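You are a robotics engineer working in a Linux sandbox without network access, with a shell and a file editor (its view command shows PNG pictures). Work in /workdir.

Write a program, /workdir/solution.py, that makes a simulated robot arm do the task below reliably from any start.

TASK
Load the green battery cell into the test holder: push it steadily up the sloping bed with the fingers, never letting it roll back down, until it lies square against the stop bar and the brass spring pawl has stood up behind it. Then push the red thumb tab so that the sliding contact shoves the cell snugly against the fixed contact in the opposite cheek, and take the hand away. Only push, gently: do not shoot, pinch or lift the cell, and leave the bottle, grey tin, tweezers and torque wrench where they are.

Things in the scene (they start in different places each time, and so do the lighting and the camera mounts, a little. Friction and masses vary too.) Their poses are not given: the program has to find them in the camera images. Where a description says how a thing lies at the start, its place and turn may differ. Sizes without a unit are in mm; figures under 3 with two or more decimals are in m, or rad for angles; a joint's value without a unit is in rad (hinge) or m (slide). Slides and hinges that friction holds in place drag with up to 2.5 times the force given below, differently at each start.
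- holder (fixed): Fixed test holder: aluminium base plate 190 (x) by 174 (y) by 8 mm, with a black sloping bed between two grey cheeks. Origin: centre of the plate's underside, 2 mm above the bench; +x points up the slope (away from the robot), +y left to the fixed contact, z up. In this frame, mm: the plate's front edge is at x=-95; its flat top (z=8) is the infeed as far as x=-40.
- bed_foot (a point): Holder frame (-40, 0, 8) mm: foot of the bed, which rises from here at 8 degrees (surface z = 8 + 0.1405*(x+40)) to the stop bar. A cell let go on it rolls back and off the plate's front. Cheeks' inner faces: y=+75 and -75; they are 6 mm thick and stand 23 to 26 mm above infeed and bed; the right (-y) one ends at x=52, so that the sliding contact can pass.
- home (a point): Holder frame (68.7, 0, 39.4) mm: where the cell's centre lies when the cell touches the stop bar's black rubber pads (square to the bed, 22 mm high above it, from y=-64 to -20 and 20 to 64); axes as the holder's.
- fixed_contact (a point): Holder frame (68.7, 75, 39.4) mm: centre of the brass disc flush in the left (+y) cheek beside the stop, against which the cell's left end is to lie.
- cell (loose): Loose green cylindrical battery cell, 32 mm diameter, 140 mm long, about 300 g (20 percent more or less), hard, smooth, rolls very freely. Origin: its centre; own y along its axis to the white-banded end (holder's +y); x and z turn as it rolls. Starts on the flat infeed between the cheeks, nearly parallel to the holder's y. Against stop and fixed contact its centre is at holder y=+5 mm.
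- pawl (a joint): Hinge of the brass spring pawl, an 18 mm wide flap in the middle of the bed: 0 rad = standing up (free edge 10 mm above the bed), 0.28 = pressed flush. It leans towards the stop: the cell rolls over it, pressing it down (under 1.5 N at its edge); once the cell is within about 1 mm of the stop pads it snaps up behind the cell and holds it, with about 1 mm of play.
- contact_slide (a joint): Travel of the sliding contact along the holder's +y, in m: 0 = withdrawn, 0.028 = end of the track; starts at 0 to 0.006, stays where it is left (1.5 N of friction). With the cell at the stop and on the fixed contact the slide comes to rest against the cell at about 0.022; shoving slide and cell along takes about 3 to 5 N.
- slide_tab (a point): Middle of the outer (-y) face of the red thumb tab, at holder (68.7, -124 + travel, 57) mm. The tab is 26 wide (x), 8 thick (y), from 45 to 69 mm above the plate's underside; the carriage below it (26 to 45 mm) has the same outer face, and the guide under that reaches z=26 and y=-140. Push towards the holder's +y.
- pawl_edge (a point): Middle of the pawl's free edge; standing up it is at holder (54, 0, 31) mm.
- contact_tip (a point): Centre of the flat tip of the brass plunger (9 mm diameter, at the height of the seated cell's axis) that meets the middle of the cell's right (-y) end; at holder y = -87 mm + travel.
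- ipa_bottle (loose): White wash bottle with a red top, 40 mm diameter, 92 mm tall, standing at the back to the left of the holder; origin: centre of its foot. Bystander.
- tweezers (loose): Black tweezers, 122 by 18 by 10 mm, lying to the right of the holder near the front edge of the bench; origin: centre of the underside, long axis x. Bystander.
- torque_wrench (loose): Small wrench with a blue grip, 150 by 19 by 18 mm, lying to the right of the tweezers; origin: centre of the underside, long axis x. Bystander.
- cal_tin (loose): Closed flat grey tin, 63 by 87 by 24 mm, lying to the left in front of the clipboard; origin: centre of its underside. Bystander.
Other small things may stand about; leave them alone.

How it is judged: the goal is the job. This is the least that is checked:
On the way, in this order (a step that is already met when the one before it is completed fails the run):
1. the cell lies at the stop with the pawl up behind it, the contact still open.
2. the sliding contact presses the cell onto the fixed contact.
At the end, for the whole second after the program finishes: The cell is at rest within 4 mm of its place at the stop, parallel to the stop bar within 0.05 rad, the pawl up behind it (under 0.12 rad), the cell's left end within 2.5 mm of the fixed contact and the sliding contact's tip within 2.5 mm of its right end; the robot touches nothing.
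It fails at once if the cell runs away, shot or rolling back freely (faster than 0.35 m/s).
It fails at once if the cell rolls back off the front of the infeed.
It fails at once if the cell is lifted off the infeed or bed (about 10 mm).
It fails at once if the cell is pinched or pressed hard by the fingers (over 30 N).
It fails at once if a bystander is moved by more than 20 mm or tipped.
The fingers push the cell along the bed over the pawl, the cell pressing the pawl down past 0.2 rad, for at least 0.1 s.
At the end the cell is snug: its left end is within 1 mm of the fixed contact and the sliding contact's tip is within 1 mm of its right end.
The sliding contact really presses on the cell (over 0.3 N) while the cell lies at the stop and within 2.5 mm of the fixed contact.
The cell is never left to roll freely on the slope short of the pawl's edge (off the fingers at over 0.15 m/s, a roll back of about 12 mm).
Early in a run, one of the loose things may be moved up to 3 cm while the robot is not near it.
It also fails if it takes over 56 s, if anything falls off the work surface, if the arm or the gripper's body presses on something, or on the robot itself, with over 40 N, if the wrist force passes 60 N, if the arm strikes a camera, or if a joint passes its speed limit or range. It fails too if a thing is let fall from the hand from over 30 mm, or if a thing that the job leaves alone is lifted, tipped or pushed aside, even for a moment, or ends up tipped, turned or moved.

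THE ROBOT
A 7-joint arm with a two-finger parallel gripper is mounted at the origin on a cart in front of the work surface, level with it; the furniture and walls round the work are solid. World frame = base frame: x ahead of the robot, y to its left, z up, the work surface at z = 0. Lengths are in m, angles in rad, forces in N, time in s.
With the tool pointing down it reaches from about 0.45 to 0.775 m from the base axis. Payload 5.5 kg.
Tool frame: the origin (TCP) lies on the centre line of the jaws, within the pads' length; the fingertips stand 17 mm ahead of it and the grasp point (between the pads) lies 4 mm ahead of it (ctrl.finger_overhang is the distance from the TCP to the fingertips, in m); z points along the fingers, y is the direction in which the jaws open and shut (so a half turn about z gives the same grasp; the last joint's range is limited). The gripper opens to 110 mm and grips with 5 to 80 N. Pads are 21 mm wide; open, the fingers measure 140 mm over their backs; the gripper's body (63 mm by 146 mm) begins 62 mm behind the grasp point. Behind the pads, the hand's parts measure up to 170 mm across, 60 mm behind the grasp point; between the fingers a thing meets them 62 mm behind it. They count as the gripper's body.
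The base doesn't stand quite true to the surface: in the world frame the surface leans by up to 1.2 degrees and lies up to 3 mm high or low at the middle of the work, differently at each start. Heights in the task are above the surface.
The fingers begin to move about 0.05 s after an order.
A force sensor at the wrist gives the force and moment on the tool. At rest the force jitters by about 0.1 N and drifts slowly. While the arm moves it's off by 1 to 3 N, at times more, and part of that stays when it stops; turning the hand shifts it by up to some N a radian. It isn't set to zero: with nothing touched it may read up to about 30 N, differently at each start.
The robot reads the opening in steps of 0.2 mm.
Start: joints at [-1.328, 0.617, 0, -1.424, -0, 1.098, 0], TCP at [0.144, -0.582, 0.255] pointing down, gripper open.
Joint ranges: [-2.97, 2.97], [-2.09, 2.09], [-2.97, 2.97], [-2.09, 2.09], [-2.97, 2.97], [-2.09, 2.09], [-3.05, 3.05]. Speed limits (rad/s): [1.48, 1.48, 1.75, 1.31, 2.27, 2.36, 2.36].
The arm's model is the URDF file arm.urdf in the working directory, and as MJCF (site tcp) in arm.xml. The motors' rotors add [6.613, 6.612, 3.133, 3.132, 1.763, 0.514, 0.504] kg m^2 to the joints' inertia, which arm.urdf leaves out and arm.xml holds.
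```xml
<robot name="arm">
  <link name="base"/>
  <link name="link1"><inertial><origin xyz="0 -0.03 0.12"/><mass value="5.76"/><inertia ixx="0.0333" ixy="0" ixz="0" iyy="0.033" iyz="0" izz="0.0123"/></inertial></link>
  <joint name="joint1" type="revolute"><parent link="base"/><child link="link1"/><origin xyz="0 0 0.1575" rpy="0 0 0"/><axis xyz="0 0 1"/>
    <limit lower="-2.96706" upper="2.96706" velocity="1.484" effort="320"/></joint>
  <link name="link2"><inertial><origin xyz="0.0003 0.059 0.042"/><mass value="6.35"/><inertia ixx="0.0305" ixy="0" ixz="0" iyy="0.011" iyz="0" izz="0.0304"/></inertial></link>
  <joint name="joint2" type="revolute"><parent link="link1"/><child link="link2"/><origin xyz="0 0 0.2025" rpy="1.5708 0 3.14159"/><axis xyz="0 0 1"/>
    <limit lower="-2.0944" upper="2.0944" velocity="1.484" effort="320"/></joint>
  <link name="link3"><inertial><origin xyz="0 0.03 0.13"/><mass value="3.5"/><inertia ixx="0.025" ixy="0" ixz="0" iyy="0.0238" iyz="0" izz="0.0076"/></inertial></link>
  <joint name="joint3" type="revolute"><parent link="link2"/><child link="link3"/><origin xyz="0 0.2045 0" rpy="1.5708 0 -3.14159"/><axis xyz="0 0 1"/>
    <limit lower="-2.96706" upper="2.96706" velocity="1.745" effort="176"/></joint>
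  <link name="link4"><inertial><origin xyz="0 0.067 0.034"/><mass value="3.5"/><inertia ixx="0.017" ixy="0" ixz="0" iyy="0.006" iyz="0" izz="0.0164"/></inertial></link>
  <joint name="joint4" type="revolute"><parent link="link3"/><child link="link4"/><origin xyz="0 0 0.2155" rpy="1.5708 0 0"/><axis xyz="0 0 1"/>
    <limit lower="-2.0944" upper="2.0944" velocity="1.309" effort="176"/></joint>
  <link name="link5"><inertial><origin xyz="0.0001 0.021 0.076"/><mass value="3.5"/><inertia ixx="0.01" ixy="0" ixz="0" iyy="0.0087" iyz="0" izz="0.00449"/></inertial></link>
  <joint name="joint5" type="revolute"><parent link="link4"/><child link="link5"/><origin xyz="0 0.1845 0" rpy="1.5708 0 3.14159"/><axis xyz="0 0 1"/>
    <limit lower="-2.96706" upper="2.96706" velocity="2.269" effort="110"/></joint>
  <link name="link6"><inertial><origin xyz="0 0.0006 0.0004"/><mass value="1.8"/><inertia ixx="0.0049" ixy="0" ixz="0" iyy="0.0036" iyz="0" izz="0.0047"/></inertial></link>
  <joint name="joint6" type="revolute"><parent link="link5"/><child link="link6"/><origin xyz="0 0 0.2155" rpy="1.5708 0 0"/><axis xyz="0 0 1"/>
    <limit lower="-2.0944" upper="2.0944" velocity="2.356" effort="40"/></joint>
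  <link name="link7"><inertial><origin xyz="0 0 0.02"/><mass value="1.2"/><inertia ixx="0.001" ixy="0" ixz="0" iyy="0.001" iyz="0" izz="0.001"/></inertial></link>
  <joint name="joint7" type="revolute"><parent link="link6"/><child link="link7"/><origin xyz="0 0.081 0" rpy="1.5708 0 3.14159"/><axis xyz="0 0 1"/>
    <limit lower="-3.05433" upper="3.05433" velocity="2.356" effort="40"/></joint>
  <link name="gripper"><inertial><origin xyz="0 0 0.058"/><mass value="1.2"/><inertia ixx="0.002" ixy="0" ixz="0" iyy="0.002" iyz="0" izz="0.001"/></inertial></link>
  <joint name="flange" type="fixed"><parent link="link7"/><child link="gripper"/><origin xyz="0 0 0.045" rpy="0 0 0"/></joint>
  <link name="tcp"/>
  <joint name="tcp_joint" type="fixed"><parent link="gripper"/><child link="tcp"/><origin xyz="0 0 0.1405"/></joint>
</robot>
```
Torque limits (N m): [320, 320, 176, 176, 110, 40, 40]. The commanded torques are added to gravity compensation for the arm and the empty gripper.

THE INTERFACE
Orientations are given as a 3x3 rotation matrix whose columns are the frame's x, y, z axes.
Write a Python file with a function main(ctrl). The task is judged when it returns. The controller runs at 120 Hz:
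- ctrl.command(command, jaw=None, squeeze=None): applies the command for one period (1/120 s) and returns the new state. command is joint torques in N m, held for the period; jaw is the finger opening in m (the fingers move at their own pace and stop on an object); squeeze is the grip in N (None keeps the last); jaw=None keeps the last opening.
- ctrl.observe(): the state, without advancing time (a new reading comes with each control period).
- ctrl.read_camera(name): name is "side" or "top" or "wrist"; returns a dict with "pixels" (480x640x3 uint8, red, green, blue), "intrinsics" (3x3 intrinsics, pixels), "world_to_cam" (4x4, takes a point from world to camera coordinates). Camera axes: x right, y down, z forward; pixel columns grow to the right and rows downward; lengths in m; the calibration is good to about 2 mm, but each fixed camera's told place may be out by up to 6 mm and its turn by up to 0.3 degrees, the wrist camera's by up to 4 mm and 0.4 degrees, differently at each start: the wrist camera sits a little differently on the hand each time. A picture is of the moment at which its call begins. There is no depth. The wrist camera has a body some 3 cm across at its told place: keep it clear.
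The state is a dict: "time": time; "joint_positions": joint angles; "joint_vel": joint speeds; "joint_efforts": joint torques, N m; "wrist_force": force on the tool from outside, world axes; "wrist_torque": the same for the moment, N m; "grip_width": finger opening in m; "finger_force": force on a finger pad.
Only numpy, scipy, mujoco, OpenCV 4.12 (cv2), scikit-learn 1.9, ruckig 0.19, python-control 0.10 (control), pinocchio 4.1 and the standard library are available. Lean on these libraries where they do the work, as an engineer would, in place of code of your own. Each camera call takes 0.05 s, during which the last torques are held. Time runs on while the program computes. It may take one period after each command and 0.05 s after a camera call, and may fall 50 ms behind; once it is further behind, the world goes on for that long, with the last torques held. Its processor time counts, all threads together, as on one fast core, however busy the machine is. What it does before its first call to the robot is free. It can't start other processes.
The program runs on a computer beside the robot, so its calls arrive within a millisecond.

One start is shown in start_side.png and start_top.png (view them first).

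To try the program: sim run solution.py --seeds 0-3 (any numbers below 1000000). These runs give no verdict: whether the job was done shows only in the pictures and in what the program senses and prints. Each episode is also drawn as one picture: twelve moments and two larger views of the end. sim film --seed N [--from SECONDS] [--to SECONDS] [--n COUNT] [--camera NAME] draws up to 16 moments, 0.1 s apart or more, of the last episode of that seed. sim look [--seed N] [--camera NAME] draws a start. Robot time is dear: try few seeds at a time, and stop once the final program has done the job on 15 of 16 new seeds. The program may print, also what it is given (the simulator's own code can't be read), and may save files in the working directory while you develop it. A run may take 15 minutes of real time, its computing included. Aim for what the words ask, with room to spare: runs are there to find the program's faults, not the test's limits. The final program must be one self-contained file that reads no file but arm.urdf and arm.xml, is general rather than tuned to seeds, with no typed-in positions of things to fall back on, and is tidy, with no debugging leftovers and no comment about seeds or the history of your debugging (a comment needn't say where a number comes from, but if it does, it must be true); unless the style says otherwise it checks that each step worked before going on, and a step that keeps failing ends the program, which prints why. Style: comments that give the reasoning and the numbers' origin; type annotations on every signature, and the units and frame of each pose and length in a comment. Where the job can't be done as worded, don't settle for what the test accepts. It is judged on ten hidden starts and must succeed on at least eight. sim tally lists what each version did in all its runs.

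View /workdir/start_side.png

View /workdir/start_top.png

```bash
cd /workdir; ls -la; cat arm.xml; sim --help; nproc
```

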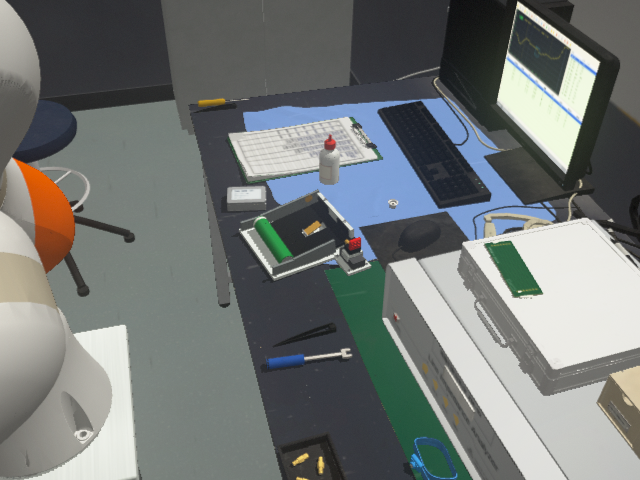

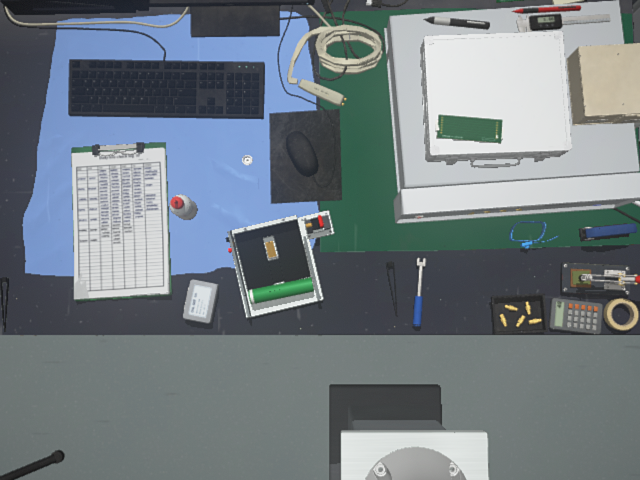

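```text
total 772
drwxr-xr-x  3 agent agent   4096 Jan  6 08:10 .
drwxr-xr-x 23 root  root    4096 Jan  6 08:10 ..
-rw-r--r--  1 agent agent   3287 Jan  1  1970 arm.urdf
-rw-r--r--  1 agent agent   2241 Jan  1  1970 arm.xml
drwxr-xr-x  2 agent agent   4096 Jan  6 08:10 pics
-rw-r--r--  1 agent agent 408701 Jan  1  1970 start_side.png
-rw-r--r--  1 agent agent 357343 Jan  1  1970 start_top.png
<mujoco model="arm">
  <compiler angle="radian" eulerseq="XYZ"/>
  <worldbody>
    <body name="link1" pos="0 0 0.1575" euler="0 0 0">
      <joint name="joint1" axis="0 0 1" range="-2.96706 2.96706" armature="6.61"/>
      <inertial pos="0 -0.03 0.12" mass="5.76" fullinertia="0.0333 0.033 0.0123 0 0 0"/>
      <body name="link2" pos="0 0 0.2025" euler="1.5708 0 3.14159">
        <joint name="joint2" axis="0 0 1" range="-2.0944 2.0944" armature="6.61"/>
        <inertial pos="0.0003 0.059 0.042" mass="6.35" fullinertia="0.0305 0.011 0.0304 0 0 0"/>
        <body name="link3" pos="0 0.2045 0" euler="1.5708 0 -3.14159">
          <joint name="joint3" axis="0 0 1" range="-2.96706 2.96706" armature="3.13"/>
          <inertial pos="0 0.03 0.13" mass="3.5" fullinertia="0.025 0.0238 0.0076 0 0 0"/>
          <body name="link4" pos="0 0 0.2155" euler="1.5708 0 0">
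            <joint name="joint4" axis="0 0 1" range="-2.0944 2.0944" armature="3.13"/>
            <inertial pos="0 0.067 0.034" mass="3.5" fullinertia="0.017 0.006 0.0164 0 0 0"/>
            <body name="link5" pos="0 0.1845 0" euler="1.5708 0 3.14159">
              <joint name="joint5" axis="0 0 1" range="-2.96706 2.96706" armature="1.76"/>
              <inertial pos="0.0001 0.021 0.076" mass="3.5" fullinertia="0.01 0.0087 0.00449 0 0 0"/>
              <body name="link6" pos="0 0 0.2155" euler="1.5708 0 0">
                <joint name="joint6" axis="0 0 1" range="-2.0944 2.0944" armature="0.514"/>
                <inertial pos="0 0.0006 0.0004" mass="1.8" fullinertia="0.0049 0.0036 0.0047 0 0 0"/>
                <body name="link7" pos="0 0.081 0" euler="1.5708 0 3.14159">
                  <joint name="joint7" axis="0 0 1" range="-3.05433 3.05433" armature="0.504"/>
                  <inertial pos="0 0 0.02" mass="1.2" fullinertia="0.001 0.001 0.001 0 0 0"/>
                  <body name="gripper" pos="0 0 0.045" euler="0 0 0">
                    <inertial pos="0 0 0.058" mass="1.2" diaginertia="0.002 0.002 0.001"/>
                    <site name="tcp" pos="0 0 0.1405"/>
                  </body>
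                </body>
              </body>
            </body>
          </body>
        </body>
      </body>
    </body>
  </worldbody>
</mujoco>usage: sim [-h] {run,look,film,tally} ...

positional arguments:
  {run,look,film,tally}

options:
  -h, --help            show this help message and exit
4
```

```bash
cd /workdir; sim run -h; sim look -h; sim film -h; sim tally -h; for s in 1 2 3 4 5 6; do sim look --seed $s --camera top; done; sim look --seed 1 --camera wrist; ls pics
```

```text
usage: sim run [-h] [--seeds SEEDS] [--film] program

positional arguments:
  program

options:
  -h, --help     show this help message and exit
  --seeds SEEDS
  --film
usage: sim look [-h] [--seed SEED] [--camera CAMERA]

options:
  -h, --help       show this help message and exit
  --seed SEED
  --camera CAMERA
usage: sim film [-h] [--seed SEED] [--from START] [--to STOP] [--n N]
                [--camera CAMERA]

options:
  -h, --help       show this help message and exit
  --seed SEED
  --from START
  --to STOP
  --n N
  --camera CAMERA
usage: sim tally [-h] [program]

positional arguments:
  program

options:
  -h, --help  show this help message and exit
picture: /workdir/pics/look_1.png
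picture: /workdir/pics/look_2.png
picture: /workdir/pics/look_3.png
picture: /workdir/pics/look_4.png
picture: /workdir/pics/look_5.png
picture: /workdir/pics/look_6.png
picture: /workdir/pics/look_7.png
look_1.png
look_2.png
look_3.png
look_4.png
look_5.png
look_6.png
look_7.png
```

```bash
cd /workdir; python3 -c "
import cv2,numpy as np
ims=[cv2.imread(f'pics/look_{i}.png') for i in range(1,8)]
print([i.shape for i in ims])
cv2.imwrite('m.png',np.vstack([np.hstack(ims[0:3]),np.hstack(ims[3:6])]))
t=cv2.imread('start_top.png')[190:340,190:360]; s=cv2.imread('start_side.png')[160:310,220:390]
cv2.imwrite('z.png',cv2.resize(np.hstack([t,s]),None,fx=5,fy=5,interpolation=cv2.INTER_CUBIC))
"
```

View /workdir/m.png

View /workdir/z.png

View /workdir/pics/look_7.png

```text
[(480, 640, 3), (480, 640, 3), (480, 640, 3), (480, 640, 3), (480, 640, 3), (480, 640, 3), (480, 640, 3)]
```

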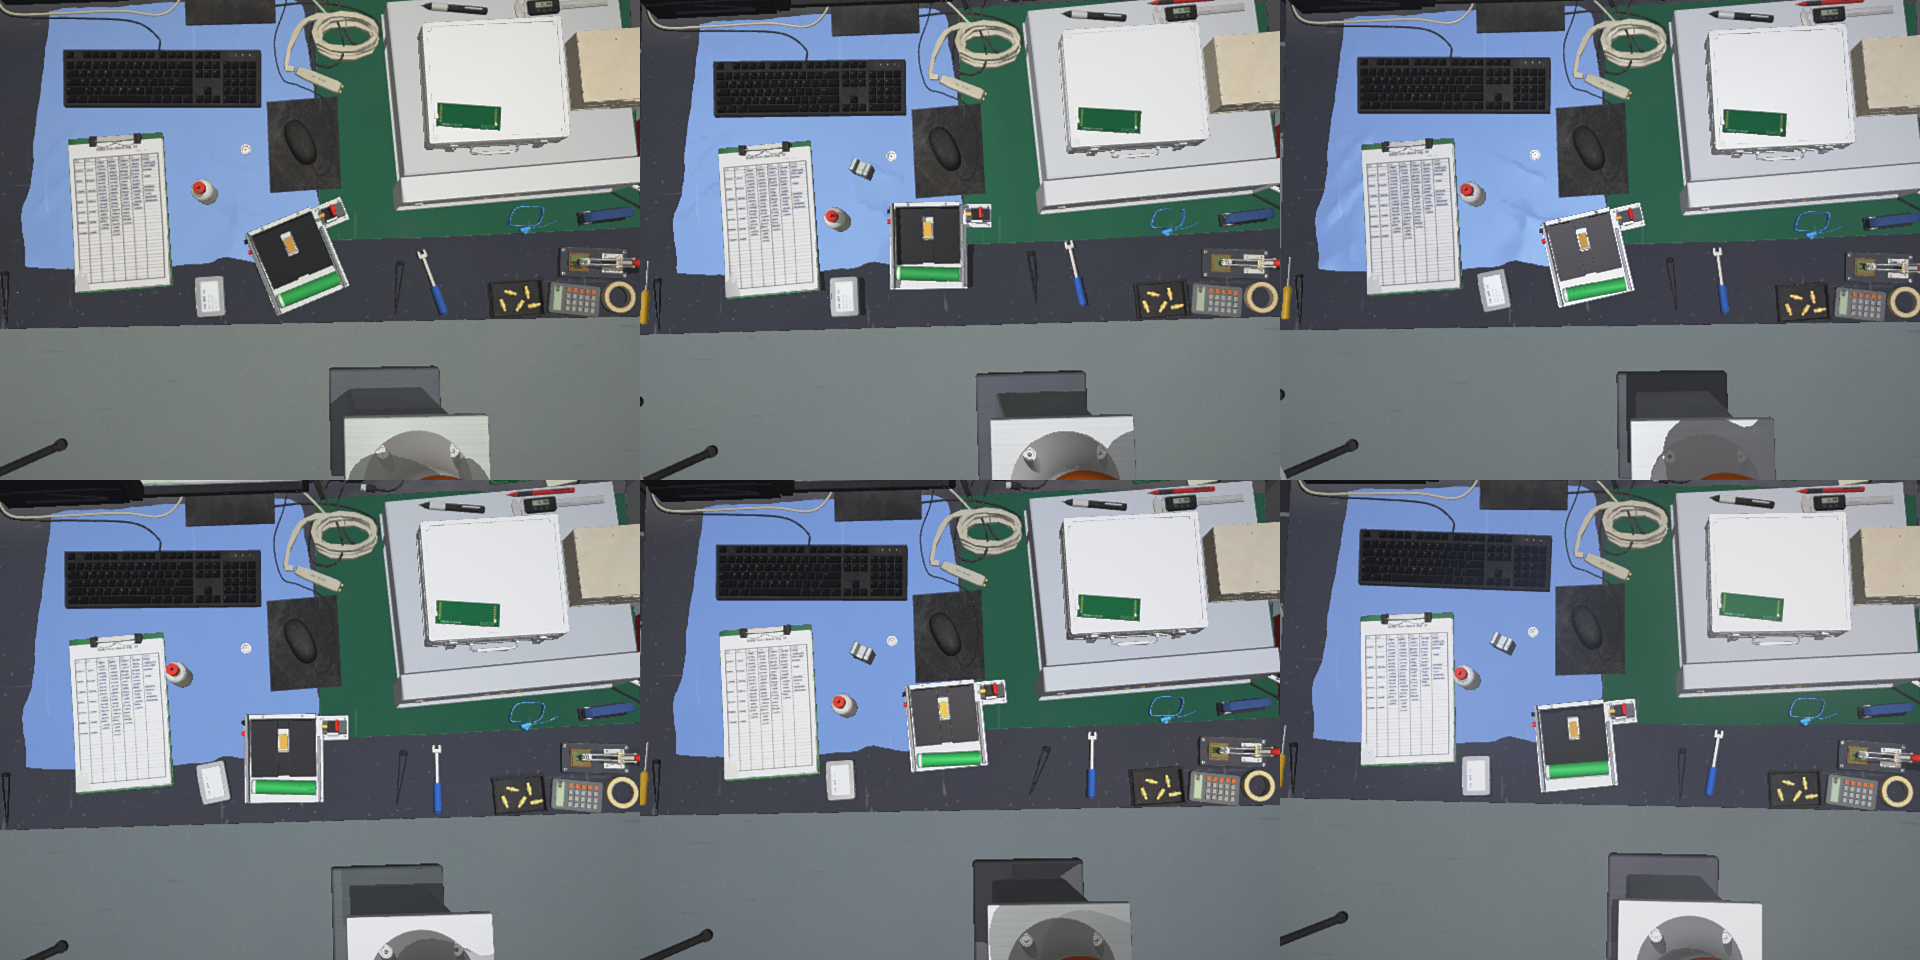

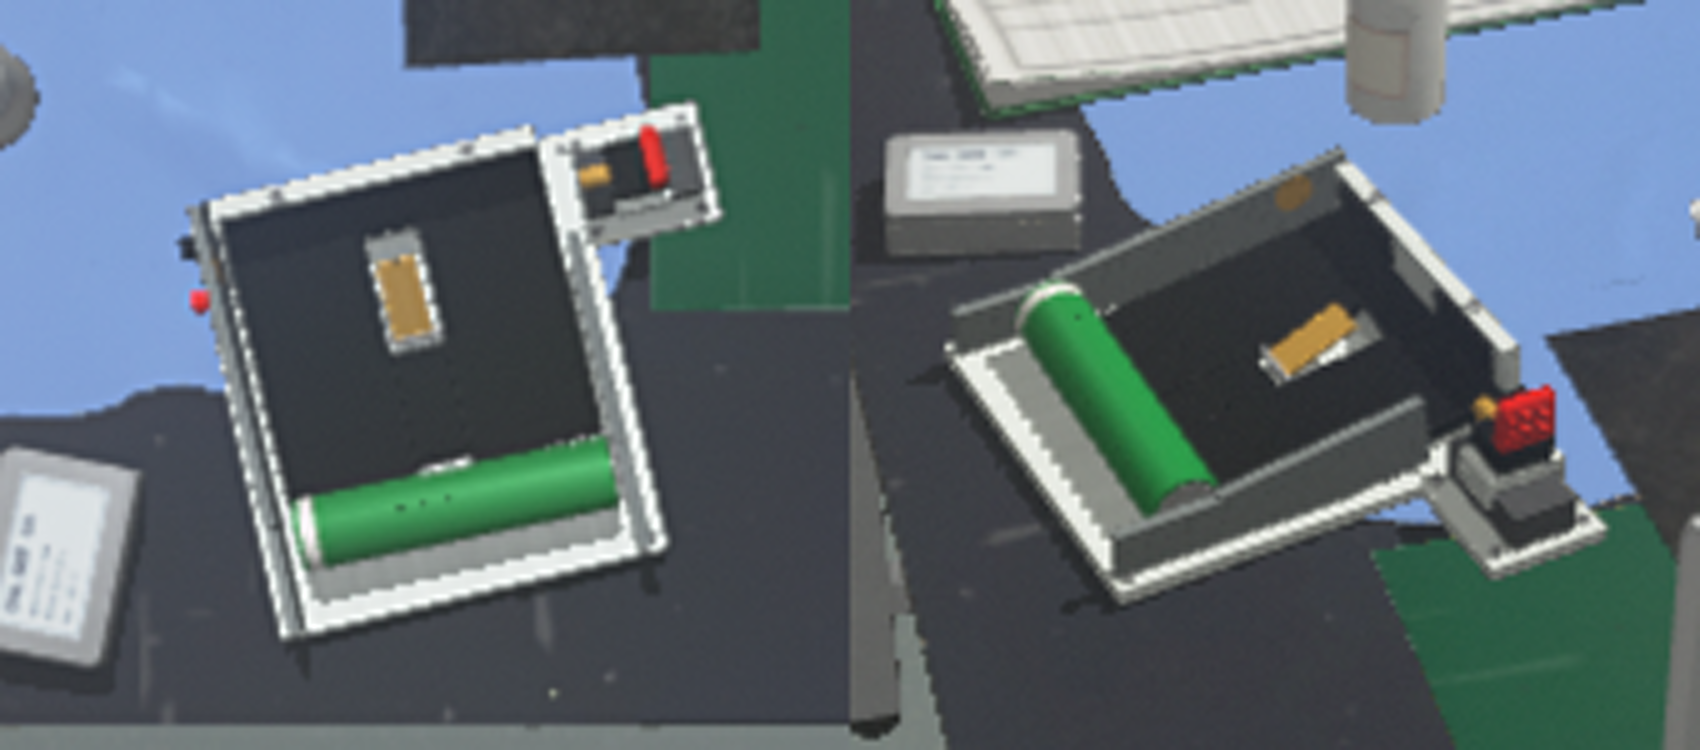

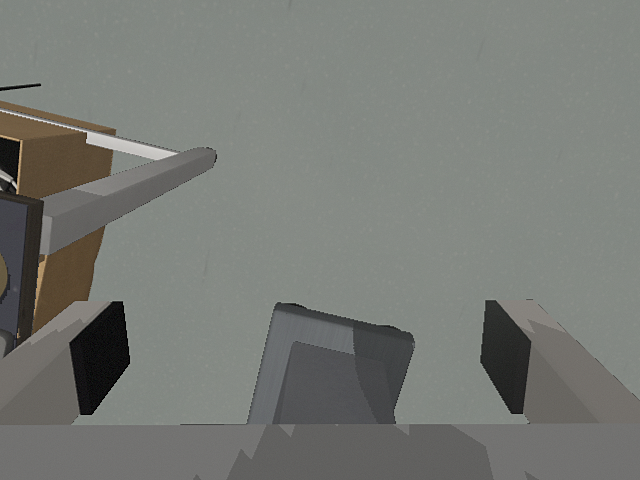

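```bash
cd /workdir; mkdir -p dev; cat > dev/p0.py <<'E'
import numpy as np, mujoco, pickle
def main(ctrl):
    np.set_printoptions(precision=4,suppress=True)
    s=ctrl.observe(); print(s, ctrl.finger_overhang, [a for a in dir(ctrl) if a[0]!='_'])
    m=mujoco.MjModel.from_xml_path('arm.xml'); d=mujoco.MjData(m); d.qpos[:]=s['joint_positions']; mujoco.mj_forward(m,d)
    T=np.eye(4);T[:3,:3]=d.site_xmat[0].reshape(3,3);T[:3,3]=d.site_xpos[0];print(T)
    o={}
    for n in ('top','side','wrist'):
        c=ctrl.read_camera(n);o[n]=c;print(n,c['intrinsics'],np.linalg.inv(c['world_to_cam']),sep='\n')
    print(np.linalg.inv(T)@np.linalg.inv(c['world_to_cam']))
    pickle.dump(o,open('dev/p0.pkl','wb'))
    for i in range(5): s=ctrl.command(np.zeros(7)); print(s['joint_positions'],s['joint_vel'],s['wrist_force'])
E
sim run dev/p0.py --seeds 1
```

```text
seed 1: ran (1.49 s)
  peaks (forces smoothed over 0.04 s; joint_speed as a share of its limit): {'wrist_N': 0.48, 'joint_speed': 0.01}
  printed:
    {'time': 0.0, 'joint_positions': array([-1.328 ,  0.6179,  0.    , -1.4248,  0.    ,  1.0983, -0.    ]), 'joint_vel': array([-0.0005, -0.    ,  0.0007,  0.0005,  0.0004,  0.0005,  0.0003]), 'joint_efforts': array([  0.9666, -60.0714,   0.0458,  24.8173,  -0.5454,   0.0112,
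             0.0466]), 'wrist_force': array([ 1.2744, -8.6682, -3.8615]), 'wrist_torque': array([-0.1022, -0.0184, -0.0238]), 'finger_force': 0.0, 'grip_width': 0.110547} 0.017 ['PlanningError', 'command', 'finger_overhang', 'observe', 'read_camera']
    [[-0.2404  0.9707  0.0002  0.1442]
     [ 0.9707  0.2404 -0.0005 -0.5821]
     [-0.0006  0.     -1.      0.254 ]
     [ 0.      0.      0.      1.    ]]
    top
    [[635.0392   0.     321.6596]
     [  0.     635.0392 243.6875]
     [  0.       0.       1.    ]]
    [[-0.0192 -0.9988  0.0446  0.4679]
     [-0.9998  0.0189 -0.0074  0.2185]
     [ 0.0065 -0.0447 -0.999   1.4177]
     [ 0.      0.      0.      1.    ]]
    side
    [[671.7644   0.     316.7114]
     [  0.     671.7644 233.3609]
     [  0.       0.       1.    ]]
    [[ 0.9577 -0.2101  0.1965  0.284 ]
     [-0.2866 -0.6392  0.7136 -0.7526]
     [-0.0243 -0.7398 -0.6724  0.9378]
     [ 0.      0.      0.      1.    ]]
    wrist
    [[485.7279   0.     324.7085]
     [  0.     485.7279 233.6497]
     [  0.       0.       1.    ]]
    [[-0.9707 -0.2317 -0.0641  0.1565]
     [-0.2404  0.9362  0.2564 -0.6485]
     [ 0.0006  0.2643 -0.9644  0.3745]
     [ 0.      0.      0.      1.    ]]
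    [[-0.      0.9643  0.2648 -0.0674]
     [-1.      0.0001 -0.0006 -0.004 ]
     [-0.0006 -0.2648  0.9643 -0.1204]
     [ 0.      0.      0.      1.    ]]
    [-1.328   0.6179  0.     -1.4248 -0.      1.0983  0.0001] [ 0.0005  0.0005 -0.     -0.      0.0001  0.      0.0001] [ 1.2562 -8.5224 -3.8357]
    [-1.328   0.6178 -0.     -1.4248 -0.      1.0983 -0.    ] [ 0.0002  0.0002 -0.0003  0.0002 -0.0003  0.0003 -0.0001] [ 1.2226 -8.5178 -3.8284]
    [-1.328   0.6179  0.     -1.4248 -0.      1.0983  0.    ] [-0.0001  0.0002 -0.0001  0.0002 -0.0002 -0.      0.0003] [ 1.2802 -8.6979 -3.9078]
    [-1.328   0.6178 -0.     -1.4248  0.      1.0983  0.    ] [ 0.0006  0.0002 -0.      0.0002 -0.      0.0001 -0.0004] [ 1.3041 -8.5788 -3.7648]
    [-1.328   0.6179 -0.     -1.4248  0.0001  1.0983 -0.    ] [ 0.0001  0.0002 -0.0002  0.0004 -0.0005 -0.0006 -0.0003] [ 1.2836 -8.6579 -3.9193]
seed 1 drawn, picture: /workdir/pics/film_1_1.png
1 run
```

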